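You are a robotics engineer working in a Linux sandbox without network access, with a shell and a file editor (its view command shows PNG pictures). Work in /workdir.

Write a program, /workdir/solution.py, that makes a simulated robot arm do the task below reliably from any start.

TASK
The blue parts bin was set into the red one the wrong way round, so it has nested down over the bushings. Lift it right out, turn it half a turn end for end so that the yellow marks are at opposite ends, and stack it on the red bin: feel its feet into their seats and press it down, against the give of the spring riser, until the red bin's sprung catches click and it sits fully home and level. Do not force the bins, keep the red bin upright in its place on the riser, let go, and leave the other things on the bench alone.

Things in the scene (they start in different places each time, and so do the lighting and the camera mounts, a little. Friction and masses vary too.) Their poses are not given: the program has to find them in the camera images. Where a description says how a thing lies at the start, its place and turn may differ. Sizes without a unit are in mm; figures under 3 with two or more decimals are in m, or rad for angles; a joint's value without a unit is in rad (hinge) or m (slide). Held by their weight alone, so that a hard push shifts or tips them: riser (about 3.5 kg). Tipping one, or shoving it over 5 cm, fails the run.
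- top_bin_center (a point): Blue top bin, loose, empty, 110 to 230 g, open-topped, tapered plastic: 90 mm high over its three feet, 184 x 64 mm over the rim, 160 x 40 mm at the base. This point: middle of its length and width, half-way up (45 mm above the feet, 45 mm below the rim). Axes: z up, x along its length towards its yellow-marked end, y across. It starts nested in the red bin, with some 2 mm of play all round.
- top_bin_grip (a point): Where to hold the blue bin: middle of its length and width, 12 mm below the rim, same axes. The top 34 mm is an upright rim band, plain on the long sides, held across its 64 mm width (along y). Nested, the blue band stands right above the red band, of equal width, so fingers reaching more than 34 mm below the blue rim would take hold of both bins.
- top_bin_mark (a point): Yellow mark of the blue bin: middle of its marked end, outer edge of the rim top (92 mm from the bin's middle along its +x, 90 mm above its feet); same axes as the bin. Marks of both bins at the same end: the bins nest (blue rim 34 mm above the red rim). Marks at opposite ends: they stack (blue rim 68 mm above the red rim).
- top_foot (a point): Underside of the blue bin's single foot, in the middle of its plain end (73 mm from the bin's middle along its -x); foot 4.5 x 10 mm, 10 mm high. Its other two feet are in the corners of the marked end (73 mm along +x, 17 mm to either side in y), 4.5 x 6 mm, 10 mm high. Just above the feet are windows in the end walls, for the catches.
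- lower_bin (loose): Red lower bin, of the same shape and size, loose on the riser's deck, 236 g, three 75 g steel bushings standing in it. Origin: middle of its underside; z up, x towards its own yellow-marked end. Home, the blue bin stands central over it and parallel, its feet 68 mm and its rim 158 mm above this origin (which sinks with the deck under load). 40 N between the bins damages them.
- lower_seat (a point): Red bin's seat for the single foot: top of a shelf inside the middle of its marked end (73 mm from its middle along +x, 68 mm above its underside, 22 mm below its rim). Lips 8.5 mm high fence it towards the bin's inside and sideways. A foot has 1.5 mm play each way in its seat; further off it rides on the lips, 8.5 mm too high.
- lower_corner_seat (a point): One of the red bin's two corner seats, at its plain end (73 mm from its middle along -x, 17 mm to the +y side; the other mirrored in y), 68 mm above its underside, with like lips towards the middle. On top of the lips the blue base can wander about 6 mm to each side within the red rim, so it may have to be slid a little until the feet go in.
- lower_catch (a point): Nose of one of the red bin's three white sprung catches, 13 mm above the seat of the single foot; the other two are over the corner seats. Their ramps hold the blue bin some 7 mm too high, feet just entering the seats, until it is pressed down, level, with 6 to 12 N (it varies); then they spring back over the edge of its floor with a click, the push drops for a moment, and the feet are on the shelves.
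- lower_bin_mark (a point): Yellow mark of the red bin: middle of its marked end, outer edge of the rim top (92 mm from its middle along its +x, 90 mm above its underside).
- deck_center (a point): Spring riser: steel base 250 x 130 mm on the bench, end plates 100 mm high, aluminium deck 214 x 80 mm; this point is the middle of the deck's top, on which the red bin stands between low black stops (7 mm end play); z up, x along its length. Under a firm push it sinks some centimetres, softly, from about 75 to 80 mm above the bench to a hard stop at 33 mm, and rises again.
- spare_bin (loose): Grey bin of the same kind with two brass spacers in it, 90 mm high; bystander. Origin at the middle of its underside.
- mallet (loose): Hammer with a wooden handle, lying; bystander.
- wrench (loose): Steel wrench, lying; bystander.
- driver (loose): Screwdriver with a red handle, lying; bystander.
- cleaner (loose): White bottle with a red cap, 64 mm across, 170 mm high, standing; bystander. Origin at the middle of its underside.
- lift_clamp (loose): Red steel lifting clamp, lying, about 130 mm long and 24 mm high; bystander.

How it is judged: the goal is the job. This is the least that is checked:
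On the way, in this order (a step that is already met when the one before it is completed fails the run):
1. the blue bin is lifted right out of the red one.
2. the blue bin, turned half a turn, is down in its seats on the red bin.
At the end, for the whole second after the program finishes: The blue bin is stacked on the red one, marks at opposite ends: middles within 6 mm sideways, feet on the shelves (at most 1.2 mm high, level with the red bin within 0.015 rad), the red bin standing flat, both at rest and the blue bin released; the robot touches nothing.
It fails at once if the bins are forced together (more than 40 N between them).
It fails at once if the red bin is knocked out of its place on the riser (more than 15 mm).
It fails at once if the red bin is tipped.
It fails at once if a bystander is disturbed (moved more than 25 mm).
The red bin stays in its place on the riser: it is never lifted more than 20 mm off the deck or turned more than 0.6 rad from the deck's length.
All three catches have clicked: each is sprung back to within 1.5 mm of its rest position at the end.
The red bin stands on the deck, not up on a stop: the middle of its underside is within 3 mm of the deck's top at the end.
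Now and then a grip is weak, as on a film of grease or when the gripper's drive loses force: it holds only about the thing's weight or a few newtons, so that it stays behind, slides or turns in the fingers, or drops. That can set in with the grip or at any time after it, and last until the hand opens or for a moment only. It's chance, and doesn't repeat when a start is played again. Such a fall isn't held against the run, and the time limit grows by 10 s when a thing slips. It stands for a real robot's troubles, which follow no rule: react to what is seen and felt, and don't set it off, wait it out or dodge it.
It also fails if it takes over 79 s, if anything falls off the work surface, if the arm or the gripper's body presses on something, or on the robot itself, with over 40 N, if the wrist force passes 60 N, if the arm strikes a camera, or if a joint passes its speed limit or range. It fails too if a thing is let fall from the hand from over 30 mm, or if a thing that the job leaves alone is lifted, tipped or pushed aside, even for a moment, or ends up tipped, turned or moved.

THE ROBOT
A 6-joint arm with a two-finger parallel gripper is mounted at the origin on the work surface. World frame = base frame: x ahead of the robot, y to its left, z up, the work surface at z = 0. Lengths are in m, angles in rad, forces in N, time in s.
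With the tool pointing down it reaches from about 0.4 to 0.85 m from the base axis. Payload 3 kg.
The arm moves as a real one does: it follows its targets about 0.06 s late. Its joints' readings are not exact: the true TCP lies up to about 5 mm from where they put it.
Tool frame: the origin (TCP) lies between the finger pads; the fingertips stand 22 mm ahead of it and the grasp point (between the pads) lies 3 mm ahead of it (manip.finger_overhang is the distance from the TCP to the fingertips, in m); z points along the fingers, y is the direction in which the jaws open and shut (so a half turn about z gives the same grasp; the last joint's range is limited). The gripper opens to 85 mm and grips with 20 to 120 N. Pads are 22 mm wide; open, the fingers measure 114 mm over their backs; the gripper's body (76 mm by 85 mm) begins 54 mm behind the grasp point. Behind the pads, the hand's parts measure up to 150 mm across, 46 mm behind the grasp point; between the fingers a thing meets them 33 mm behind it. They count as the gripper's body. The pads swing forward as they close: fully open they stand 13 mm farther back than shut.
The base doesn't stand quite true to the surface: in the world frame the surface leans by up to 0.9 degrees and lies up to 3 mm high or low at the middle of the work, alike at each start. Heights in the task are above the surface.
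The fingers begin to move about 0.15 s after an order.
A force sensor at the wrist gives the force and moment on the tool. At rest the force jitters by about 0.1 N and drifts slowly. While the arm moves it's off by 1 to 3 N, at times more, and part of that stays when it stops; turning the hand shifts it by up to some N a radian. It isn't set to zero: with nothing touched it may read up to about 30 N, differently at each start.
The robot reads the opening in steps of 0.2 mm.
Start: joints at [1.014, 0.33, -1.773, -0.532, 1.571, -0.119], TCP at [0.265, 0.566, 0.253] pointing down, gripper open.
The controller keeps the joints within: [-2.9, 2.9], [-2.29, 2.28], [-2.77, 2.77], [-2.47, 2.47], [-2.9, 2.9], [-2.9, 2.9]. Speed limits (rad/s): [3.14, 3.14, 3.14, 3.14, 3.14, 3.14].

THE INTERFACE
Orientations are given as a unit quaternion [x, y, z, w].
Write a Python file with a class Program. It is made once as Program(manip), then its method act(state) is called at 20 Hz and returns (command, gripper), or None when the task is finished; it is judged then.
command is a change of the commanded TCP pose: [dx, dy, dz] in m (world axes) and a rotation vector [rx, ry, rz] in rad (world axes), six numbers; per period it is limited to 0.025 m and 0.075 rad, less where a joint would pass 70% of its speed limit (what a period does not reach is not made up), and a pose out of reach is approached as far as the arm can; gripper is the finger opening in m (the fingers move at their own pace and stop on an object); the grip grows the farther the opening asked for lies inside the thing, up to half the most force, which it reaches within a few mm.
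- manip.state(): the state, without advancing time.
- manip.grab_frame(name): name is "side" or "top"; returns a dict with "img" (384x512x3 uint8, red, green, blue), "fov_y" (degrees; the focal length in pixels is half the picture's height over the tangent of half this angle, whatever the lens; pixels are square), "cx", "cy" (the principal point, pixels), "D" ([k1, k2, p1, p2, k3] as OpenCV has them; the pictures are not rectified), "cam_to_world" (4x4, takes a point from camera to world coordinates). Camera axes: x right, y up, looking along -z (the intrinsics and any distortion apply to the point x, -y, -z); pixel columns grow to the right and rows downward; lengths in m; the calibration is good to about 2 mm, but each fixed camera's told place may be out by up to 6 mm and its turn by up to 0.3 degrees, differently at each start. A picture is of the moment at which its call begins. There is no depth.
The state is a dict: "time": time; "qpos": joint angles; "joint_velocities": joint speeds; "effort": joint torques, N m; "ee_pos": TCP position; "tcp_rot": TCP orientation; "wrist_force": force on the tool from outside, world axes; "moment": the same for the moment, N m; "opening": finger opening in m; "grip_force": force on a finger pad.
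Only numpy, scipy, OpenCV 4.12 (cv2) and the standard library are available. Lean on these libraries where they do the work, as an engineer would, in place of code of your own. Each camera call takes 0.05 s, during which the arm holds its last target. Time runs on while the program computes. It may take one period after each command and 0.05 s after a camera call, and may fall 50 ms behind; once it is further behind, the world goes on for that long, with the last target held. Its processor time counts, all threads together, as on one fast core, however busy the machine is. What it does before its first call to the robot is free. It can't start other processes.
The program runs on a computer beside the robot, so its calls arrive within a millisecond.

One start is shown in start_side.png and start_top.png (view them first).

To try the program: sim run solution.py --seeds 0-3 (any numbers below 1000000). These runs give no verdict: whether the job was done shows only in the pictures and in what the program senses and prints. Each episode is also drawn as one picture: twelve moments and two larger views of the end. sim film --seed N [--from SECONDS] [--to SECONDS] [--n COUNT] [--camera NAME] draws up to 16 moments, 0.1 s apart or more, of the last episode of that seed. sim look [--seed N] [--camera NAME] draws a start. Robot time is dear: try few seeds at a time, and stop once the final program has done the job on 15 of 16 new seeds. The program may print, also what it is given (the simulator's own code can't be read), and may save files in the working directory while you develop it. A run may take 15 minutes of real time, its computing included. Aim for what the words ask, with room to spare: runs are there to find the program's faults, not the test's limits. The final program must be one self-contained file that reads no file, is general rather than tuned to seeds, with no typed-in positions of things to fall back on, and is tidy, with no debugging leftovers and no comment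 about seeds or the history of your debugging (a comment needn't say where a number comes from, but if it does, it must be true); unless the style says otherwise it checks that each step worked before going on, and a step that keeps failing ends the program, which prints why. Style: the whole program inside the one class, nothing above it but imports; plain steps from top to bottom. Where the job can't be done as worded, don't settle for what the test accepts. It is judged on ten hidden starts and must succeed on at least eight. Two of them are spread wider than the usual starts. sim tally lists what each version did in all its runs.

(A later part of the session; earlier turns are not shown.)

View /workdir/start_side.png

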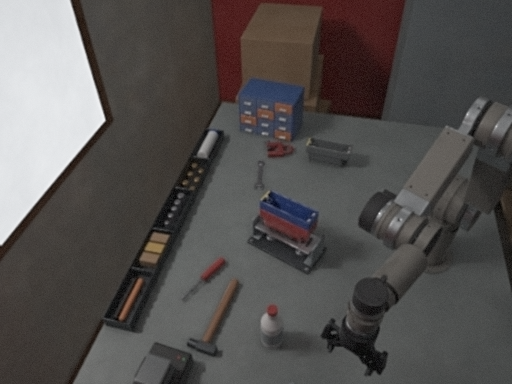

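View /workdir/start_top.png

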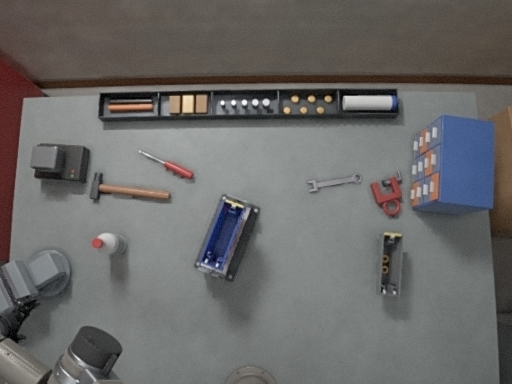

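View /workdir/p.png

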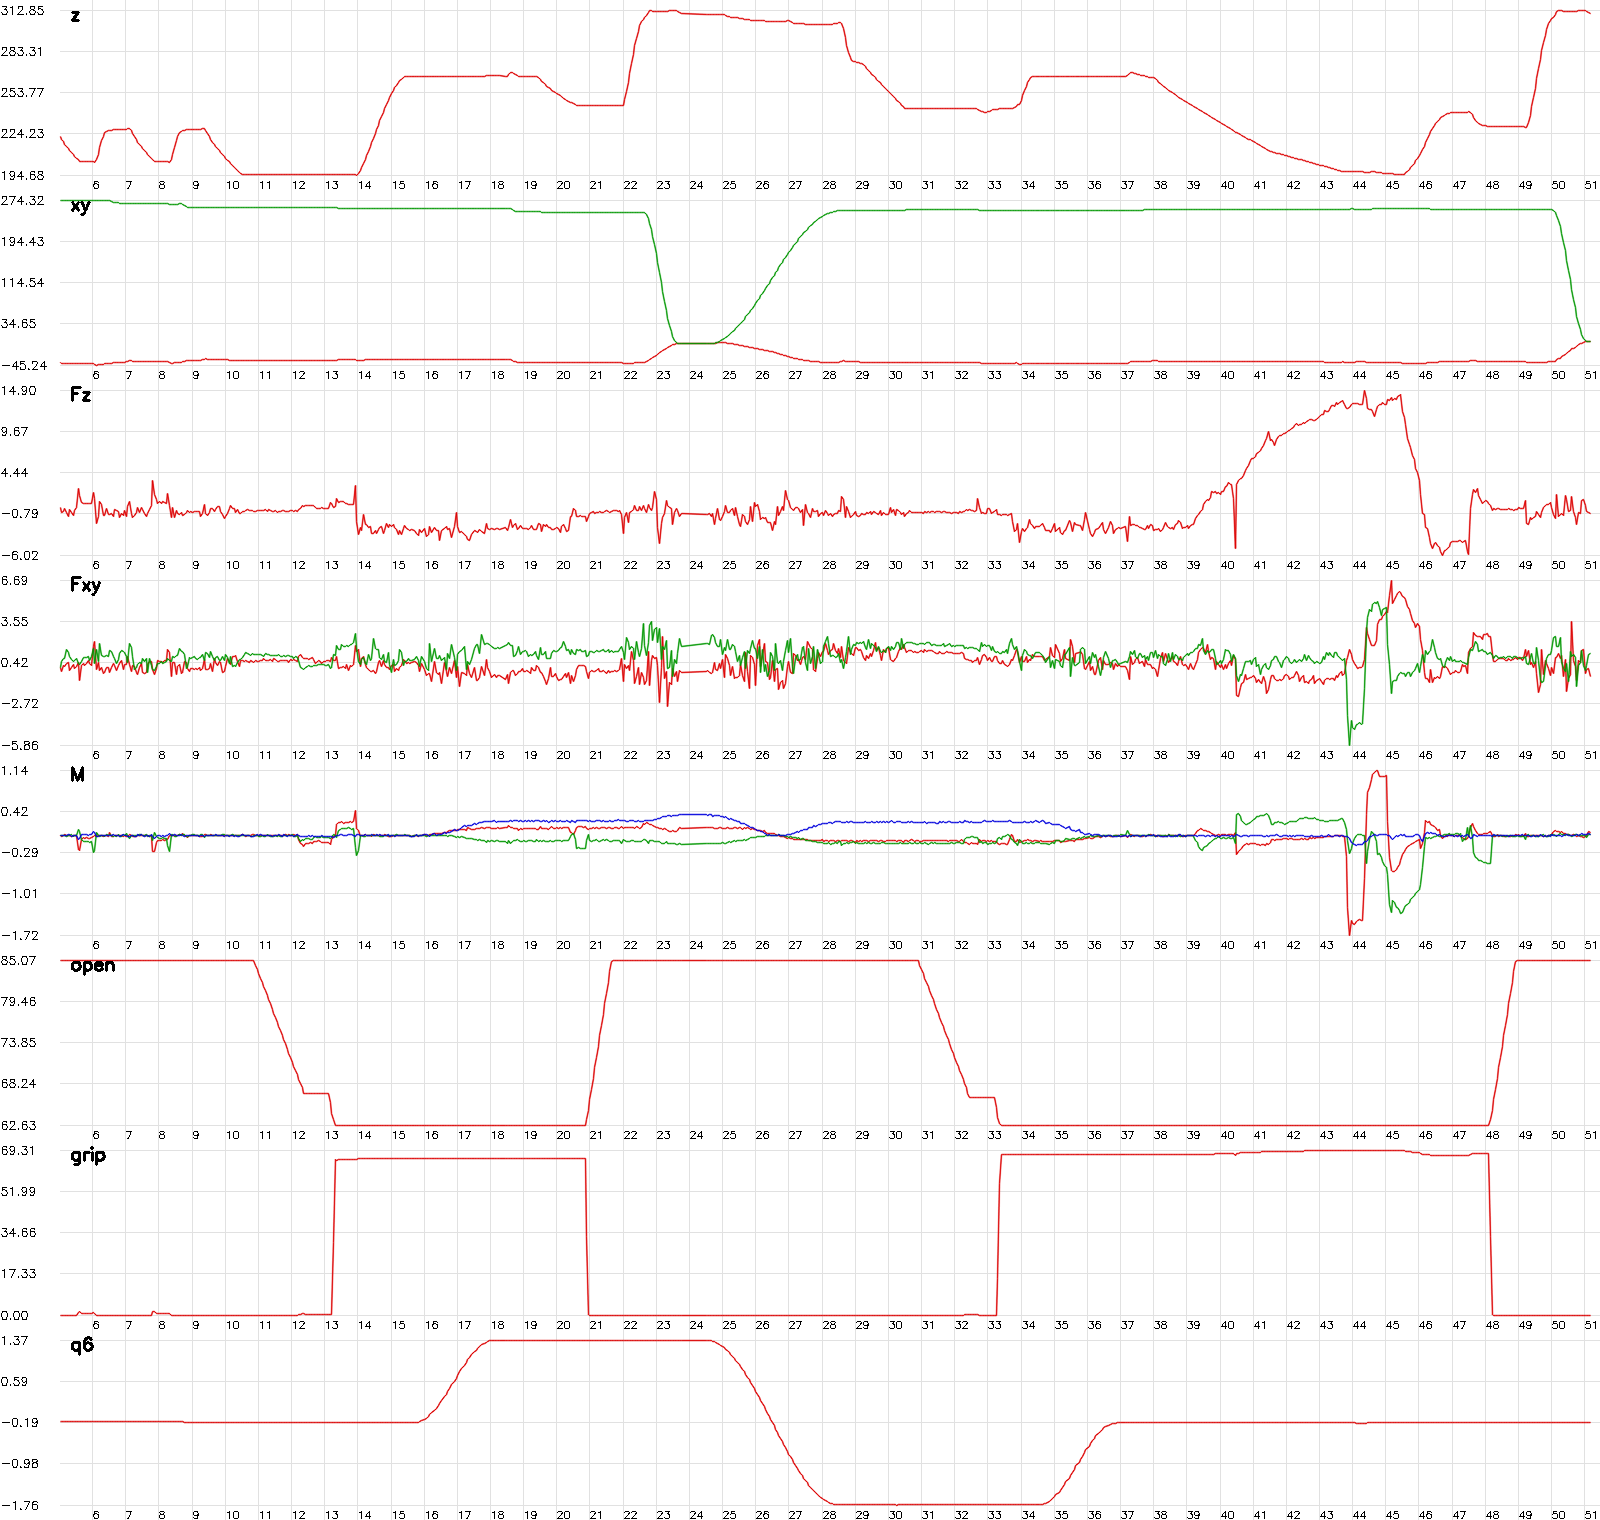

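```bash
cd /workdir; cat > dump.py <<'E'
import pickle,glob,numpy as np,sys
from scipy.spatial.transform import Rotation as Rot
np.set_printoptions(precision=2,suppress=True,linewidth=190,floatmode='fixed',sign=' ')
fn=sys.argv[1] if sys.argv[1]!='-' else sorted(glob.glob('e_*.pkl'))[-1]
log=pickle.load(open(fn,'rb'))[0]
L=[l for l in log if float(sys.argv[2])<=l['time']<=float(sys.argv[3])];l0=L[0]
R=Rot.from_quat(l0['tcp_rot']).as_matrix();u=R[:,0]*np.sign(R[0,0]);u[2]=0;B=np.c_[u,np.cross([0,0,1],u),[0,0,1]]
o=l0['cp']*[1,1,0]
for l in L[::int(sys.argv[4])]:
    F=(l['wrist_force']-l0['wrist_force']);M=l['moment']-l0['moment']
    print('%.2f'%l['time'],l['tag'],(l['cp']-o)@B*1000,(l['ee_pos']-o)@B*1000,F@B,M@B,(Rot.from_quat(l['tcp_rot']).apply([0,0,-1])@B*1000)[:2].round(),'%.1f %.2f'%(l['opening']*1000,l['grip_force']))
E
python3 dump.py - 5 15.5 3
```

```text
5.02 pick [   0.00    0.00  215.76] [  1.47  -0.10 222.41] [ 0.00  0.00  0.00] [ 0.00  0.00  0.00] [-6.00  1.00] 85.1 0.00
5.17 pick [   0.00    0.00  212.06] [   0.75    0.05  216.66] [ 0.42  0.60 -0.15] [ 0.01 -0.01  0.00] [-3.00  1.00] 85.1 0.00
5.32 pick [   0.00    0.00  208.37] [   0.41    0.12  212.04] [ 0.20  0.85 -0.20] [ 0.01  0.00  0.02] [-2.00  0.00] 85.1 0.00
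5.47 pick [   0.00    0.00  204.68] [   0.25    0.14  207.96] [ 0.21  0.57 -0.43] [-0.01 -0.00 -0.00] [-2.00  0.00] 85.1 0.00
5.62 pick [   0.00    0.00  203.45] [   0.34    0.11  204.56] [-0.71  0.66  1.57] [-0.21  0.18 -0.05] [-2.00  0.00] 85.1 1.26
5.77 pick [   0.00    0.00  203.45] [   0.24    0.14  204.10] [ 0.53  0.65  0.48] [-0.09 -0.06  0.02] [-1.00  0.00] 85.1 0.54
5.92 pick [   0.00    0.00  205.68] [   0.23    0.14  204.10] [ 0.56  0.38  0.47] [-0.09 -0.08  0.02] [-1.00  0.00] 85.1 0.54
6.07 pick [   0.00    0.00  215.14] [ -1.23   0.38 203.88] [ 1.97 -0.58  1.18] [-0.10 -0.23  0.05] [ 4.00 -1.00] 85.1 0.58
6.22 pick [   0.00    0.00  224.60] [ -1.59   0.45 214.61] [ 0.65  1.73  0.75] [-0.01 -0.01  0.00] [ 6.00 -1.00] 85.1 0.00
6.37 pick [ -0.00  -1.17 226.83] [ -0.49   0.26 224.95] [ 0.08  0.93 -1.02] [ 0.00 -0.01 -0.00] [ 1.00 -0.00] 85.1 0.00
6.52 pick [ -0.00  -8.00 226.83] [ -0.08  -0.23 226.66] [ 0.27  1.31 -0.83] [ 0.07 -0.00  0.01] [-0.00 -0.00] 85.1 0.00
6.67 pick [ -0.00  -8.00 226.83] [  0.14  -4.56 227.17] [ 0.45  0.55 -0.30] [-0.01  0.00  0.00] [-1.00  0.00] 85.1 0.00
6.82 pick [ -0.00  -8.00 226.83] [  0.14  -6.12 227.27] [ 0.77  0.82 -1.24] [-0.01 -0.01 -0.01] [-1.00  0.00] 85.1 0.00
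6.97 pick [ -0.00  -8.00 223.14] [  0.11  -7.14 227.30] [ 0.73  0.96 -0.36] [ 0.01 -0.00  0.00] [-1.00  0.00] 85.1 0.00
7.12 pick [ -0.00  -8.00 219.45] [  2.10  -7.97 228.30] [ 1.03  1.60  0.78] [-0.00 -0.05 -0.01] [-9.00  2.00] 85.1 0.00
7.27 pick [ -0.00  -8.00 215.76] [  1.36  -8.02 222.15] [ 0.07 -0.17 -1.00] [-0.01  0.01 -0.01] [-6.00  1.00] 85.1 0.00
7.42 pick [ -0.00  -8.00 212.06] [  0.69  -7.95 216.54] [ 0.23  0.38 -0.69] [ 0.02  0.01 -0.00] [-3.00  1.00] 85.1 0.00
7.57 pick [ -0.00  -8.00 208.37] [  0.38  -7.89 211.99] [-0.15  0.58 -0.78] [ 0.00 -0.00 -0.01] [-2.00  0.00] 85.1 0.00
7.72 pick [ -0.00  -8.00 204.68] [  0.24  -7.87 207.93] [ 0.78  0.43 -0.19] [-0.01  0.01 -0.01] [-1.00  0.00] 85.1 0.00
7.87 pick [ -0.00  -8.00 203.45] [  0.34  -7.90 204.55] [-0.55  0.08  1.68] [-0.22  0.17 -0.05] [-2.00  0.00] 85.1 1.26
8.02 pick [ -0.00  -8.00 203.45] [  0.21  -7.87 204.08] [ 0.58  0.09  0.70] [-0.09 -0.00  0.01] [-1.00  0.00] 85.1 0.55
8.17 pick [ -0.00  -8.00 205.68] [  0.20  -7.87 204.07] [ 0.68  0.13  0.58] [-0.09 -0.01 -0.01] [-1.00  0.00] 85.1 0.54
8.32 pick [ -0.00  -8.00 215.14] [ -1.25  -7.60 203.85] [ 1.30  0.00  0.31] [-0.11 -0.25  0.04] [ 4.00 -1.00] 85.1 0.60
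8.47 pick [ -0.00  -8.00 224.60] [ -1.55  -7.54 214.65] [ 0.75  0.53 -1.29] [-0.01 -0.01  0.01] [ 5.00 -1.00] 85.1 0.00
8.62 pick [ -0.00  -9.17 226.83] [ -0.47  -7.74 224.97] [ 0.86  1.23 -0.91] [ 0.02  0.02 -0.00] [ 1.00 -0.00] 85.1 0.00
8.77 pick [ -0.00 -16.00 226.83] [ -0.21 -11.45 226.73] [ 0.92  0.68 -0.94] [ 0.01  0.01 -0.01] [-0.00  0.00] 85.1 0.00
8.92 pick [ -0.00 -16.00 226.83] [ -0.03 -16.21 227.32] [ 0.09  0.83 -0.58] [ 0.00 -0.00  0.00] [-1.00  0.00] 85.1 0.00
9.07 pick [ -0.00 -16.00 226.83] [  0.03 -16.22 227.40] [ 0.30  0.87 -0.54] [ 0.02  0.01 -0.01] [-1.00  0.00] 85.1 0.00
9.22 pick [ -0.00 -16.00 223.14] [  0.05 -16.23 227.43] [ 0.37  0.67 -0.45] [-0.01  0.01 -0.02] [-1.00  0.00] 85.1 0.00
9.37 pick [ -0.00 -16.00 219.45] [  2.02 -16.62 228.08] [ 0.83  0.23  0.42] [-0.01 -0.04 -0.01] [-9.00  2.00] 85.1 0.00
9.52 pick [ -0.00 -16.00 215.76] [  1.31 -16.48 221.99] [ 0.29  0.72 -0.57] [ 0.00  0.00  0.01] [-6.00  1.00] 85.1 0.00
9.67 pick [ -0.00 -16.00 212.06] [  0.65 -16.35 216.47] [ 0.87  0.19 -0.53] [-0.00  0.01  0.01] [-3.00  1.00] 85.1 0.00
9.82 pick [ -0.00 -16.00 208.37] [  0.35 -16.29 211.96] [ 0.69  0.32  0.13] [ 0.01  0.00  0.01] [-2.00  0.00] 85.1 0.00
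9.97 pick [ -0.00 -16.00 204.68] [  0.21 -16.26 207.92] [-0.00  0.64 -1.44] [ 0.01  0.01 -0.01] [-1.00  0.00] 85.1 0.00
10.12 pick [ -0.00 -16.00 200.99] [  0.15 -16.25 204.09] [ 0.58  0.13 -0.17] [ 0.01 -0.01 -0.01] [-1.00  0.00] 85.1 0.00
10.27 pick [ -0.00 -16.00 197.29] [  0.12 -16.24 200.34] [ 0.89 -0.19 -0.11] [ 0.00  0.00 -0.02] [-1.00  0.00] 85.1 0.00
10.42 pick [ -0.00 -16.00 194.83] [  0.11 -16.24 196.62] [ 0.39  0.49 -0.75] [-0.01  0.00 -0.01] [-1.00  0.00] 85.1 0.00
10.57 pick [ -0.00 -16.00 194.83] [  0.05 -16.23 195.22] [ 0.86  0.72 -0.51] [-0.00 -0.00 -0.00] [-1.00  0.00] 85.1 0.00
10.72 pick [ -0.00 -16.00 194.83] [  0.05 -16.22 195.22] [ 0.80  0.73 -0.42] [ 0.01 -0.01  0.00] [-1.00  0.00] 85.1 0.00
10.87 pick [ -0.00 -16.00 194.83] [  0.05 -16.23 195.22] [ 0.82  0.73 -0.51] [ 0.01 -0.01 -0.01] [-1.00  0.00] 85.1 0.00
11.02 pick [ -0.00 -16.00 194.83] [  0.05 -16.23 195.22] [ 0.90  0.70 -0.36] [ 0.00 -0.01  0.00] [-1.00  0.00] 83.3 0.00
11.17 pick [ -0.00 -16.00 194.83] [  0.05 -16.22 195.22] [ 1.02  0.48 -0.39] [ 0.00 -0.01  0.01] [-1.00  0.00] 81.5 0.00
11.32 pick [ -0.00 -16.00 194.83] [  0.05 -16.22 195.22] [ 0.96  0.65 -0.31] [ 0.00  0.01 -0.00] [-1.00  0.00] 79.6 0.00
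11.47 pick [ -0.00 -16.00 194.83] [  0.05 -16.22 195.22] [ 1.05  0.56 -0.46] [-0.00 -0.01  0.01] [-1.00  0.00] 77.8 0.00
11.62 pick [ -0.00 -16.00 194.83] [  0.05 -16.23 195.22] [ 0.87  0.70 -0.50] [ 0.00 -0.00  0.01] [-1.00  0.00] 76.0 0.00
11.77 pick [ -0.00 -16.00 194.83] [  0.05 -16.23 195.22] [ 0.95  0.58 -0.37] [-0.00 -0.00  0.01] [-1.00  0.00] 74.2 0.00
11.92 pick [ -0.00 -16.00 194.83] [  0.05 -16.22 195.22] [ 0.78  0.71 -0.45] [ 0.01 -0.01 -0.00] [-1.00  0.00] 72.4 0.00
12.07 pick [ -0.00 -16.00 194.83] [  0.05 -16.23 195.22] [ 0.86  0.36 -0.44] [ 0.01 -0.01 -0.01] [-1.00  0.00] 70.6 0.00
12.22 pick [ -0.00 -16.00 194.83] [  0.05 -16.23 195.22] [ 1.07  0.15 -0.20] [-0.08 -0.02 -0.00] [-1.00  0.00] 68.8 0.20
12.37 pick [ -0.00 -16.00 194.83] [  0.05 -16.24 195.23] [ 0.60 -0.39  0.19] [-0.20  0.00 -0.02] [-1.00  0.00] 67.0 0.46
12.52 pick [ -0.00 -16.47 194.83] [  0.05 -16.24 195.22] [ 0.67 -0.11  0.26] [-0.15  0.01 -0.01] [-1.00  0.00] 67.0 0.37
12.67 pick [ -0.00 -17.89 194.83] [  0.05 -16.23 195.22] [ 0.65 -0.09  0.23] [-0.11  0.01 -0.02] [-1.00  0.00] 67.0 0.31
12.82 pick [ -0.00 -17.89 194.83] [  0.05 -16.23 195.22] [ 0.64  0.02 -0.12] [-0.09 -0.00 -0.01] [-1.00  0.00] 67.0 0.29
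12.97 pick [ -0.00 -17.89 194.83] [  0.05 -16.23 195.22] [ 0.57  0.04 -0.15] [-0.12  0.02 -0.02] [-1.00  0.00] 67.0 0.29
13.12 pick [ -0.00 -17.89 194.83] [  0.05 -16.23 195.22] [ 0.64 -0.01 -0.13] [-0.12  0.02 -0.02] [-1.00  0.00] 67.0 0.29
13.27 pick [ -0.00 -17.89 194.83] [  0.05 -16.23 195.23] [ 0.94  0.68 -0.05] [-0.00  0.01 -0.03] [-1.00  0.00] 63.4 30.46
13.42 pick [ -0.00 -17.89 194.83] [  0.02 -16.78 195.23] [ 0.58  1.24  0.63] [ 0.25 -0.02  0.01] [-1.00  0.00] 62.6 65.12
13.57 pick [ -0.00 -17.89 194.83] [ -0.03 -17.39 195.23] [ 0.78  1.41  0.75] [ 0.24  0.02  0.00] [-1.00  0.00] 62.6 65.13
13.72 lift [ -0.00 -17.89 195.36] [ -0.04 -17.61 195.23] [ 0.52  1.52  0.39] [ 0.27  0.02  0.01] [-1.00  0.00] 62.6 65.13
13.87 lift [ -0.00 -17.89 198.11] [ -0.05 -17.68 195.23] [ 1.05  1.64  0.35] [ 0.28  0.01  0.01] [-1.00  0.00] 62.6 65.13
14.02 lift [ -0.00 -17.89 203.02] [ -1.32 -17.45 195.70] [ 1.52 -0.15 -3.46] [-0.03 -0.27  0.01] [ 5.00 -1.00] 62.6 65.64
14.17 lift [ -0.00 -17.89 209.76] [ -0.66 -17.58 203.17] [ 1.18  0.35 -0.91] [ 0.00 -0.02  0.01] [ 2.00 -1.00] 62.6 65.63
14.32 lift [ -0.00 -17.89 217.86] [ -0.20 -17.67 211.86] [ 0.33  0.96 -2.58] [-0.00  0.01 -0.00] [ 0.00 -0.00] 62.6 65.62
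14.47 lift [ -0.00 -17.89 226.78] [ -0.01 -17.71 220.96] [ 0.80  2.08 -3.29] [ 0.01 -0.00  0.01] [-1.00  0.00] 62.6 65.63
14.62 lift [ -0.00 -17.89 235.91] [  0.07 -17.73 230.29] [ 1.01  1.11 -2.82] [ 0.01  0.01 -0.00] [-1.00  0.00] 62.6 65.63
14.77 lift [ -0.00 -17.89 244.62] [  0.11 -17.73 239.46] [ 0.95  0.64 -3.24] [-0.00 -0.01 -0.00] [-1.00  0.00] 62.6 65.63
14.92 lift [ -0.00 -17.89 252.33] [  0.12 -17.74 247.95] [ 0.52  1.06 -2.59] [-0.01  0.01  0.01] [-1.00  0.00] 62.6 65.63
15.07 lift [ -0.00 -17.89 258.50] [  0.12 -17.74 255.21] [ 0.53  0.45 -2.18] [ 0.01  0.01 -0.00] [-1.00  0.00] 62.6 65.63
15.22 lift [ -0.00 -17.89 262.72] [  0.12 -17.74 260.76] [ 0.05  0.62 -3.36] [ 0.00  0.00 -0.00] [-1.00  0.00] 62.6 65.63
15.37 lift [ -0.00 -17.89 264.70] [  0.12 -17.74 264.25] [ 0.67 -0.12 -2.64] [ 0.01  0.00 -0.01] [-1.00  0.00] 62.6 65.63
```

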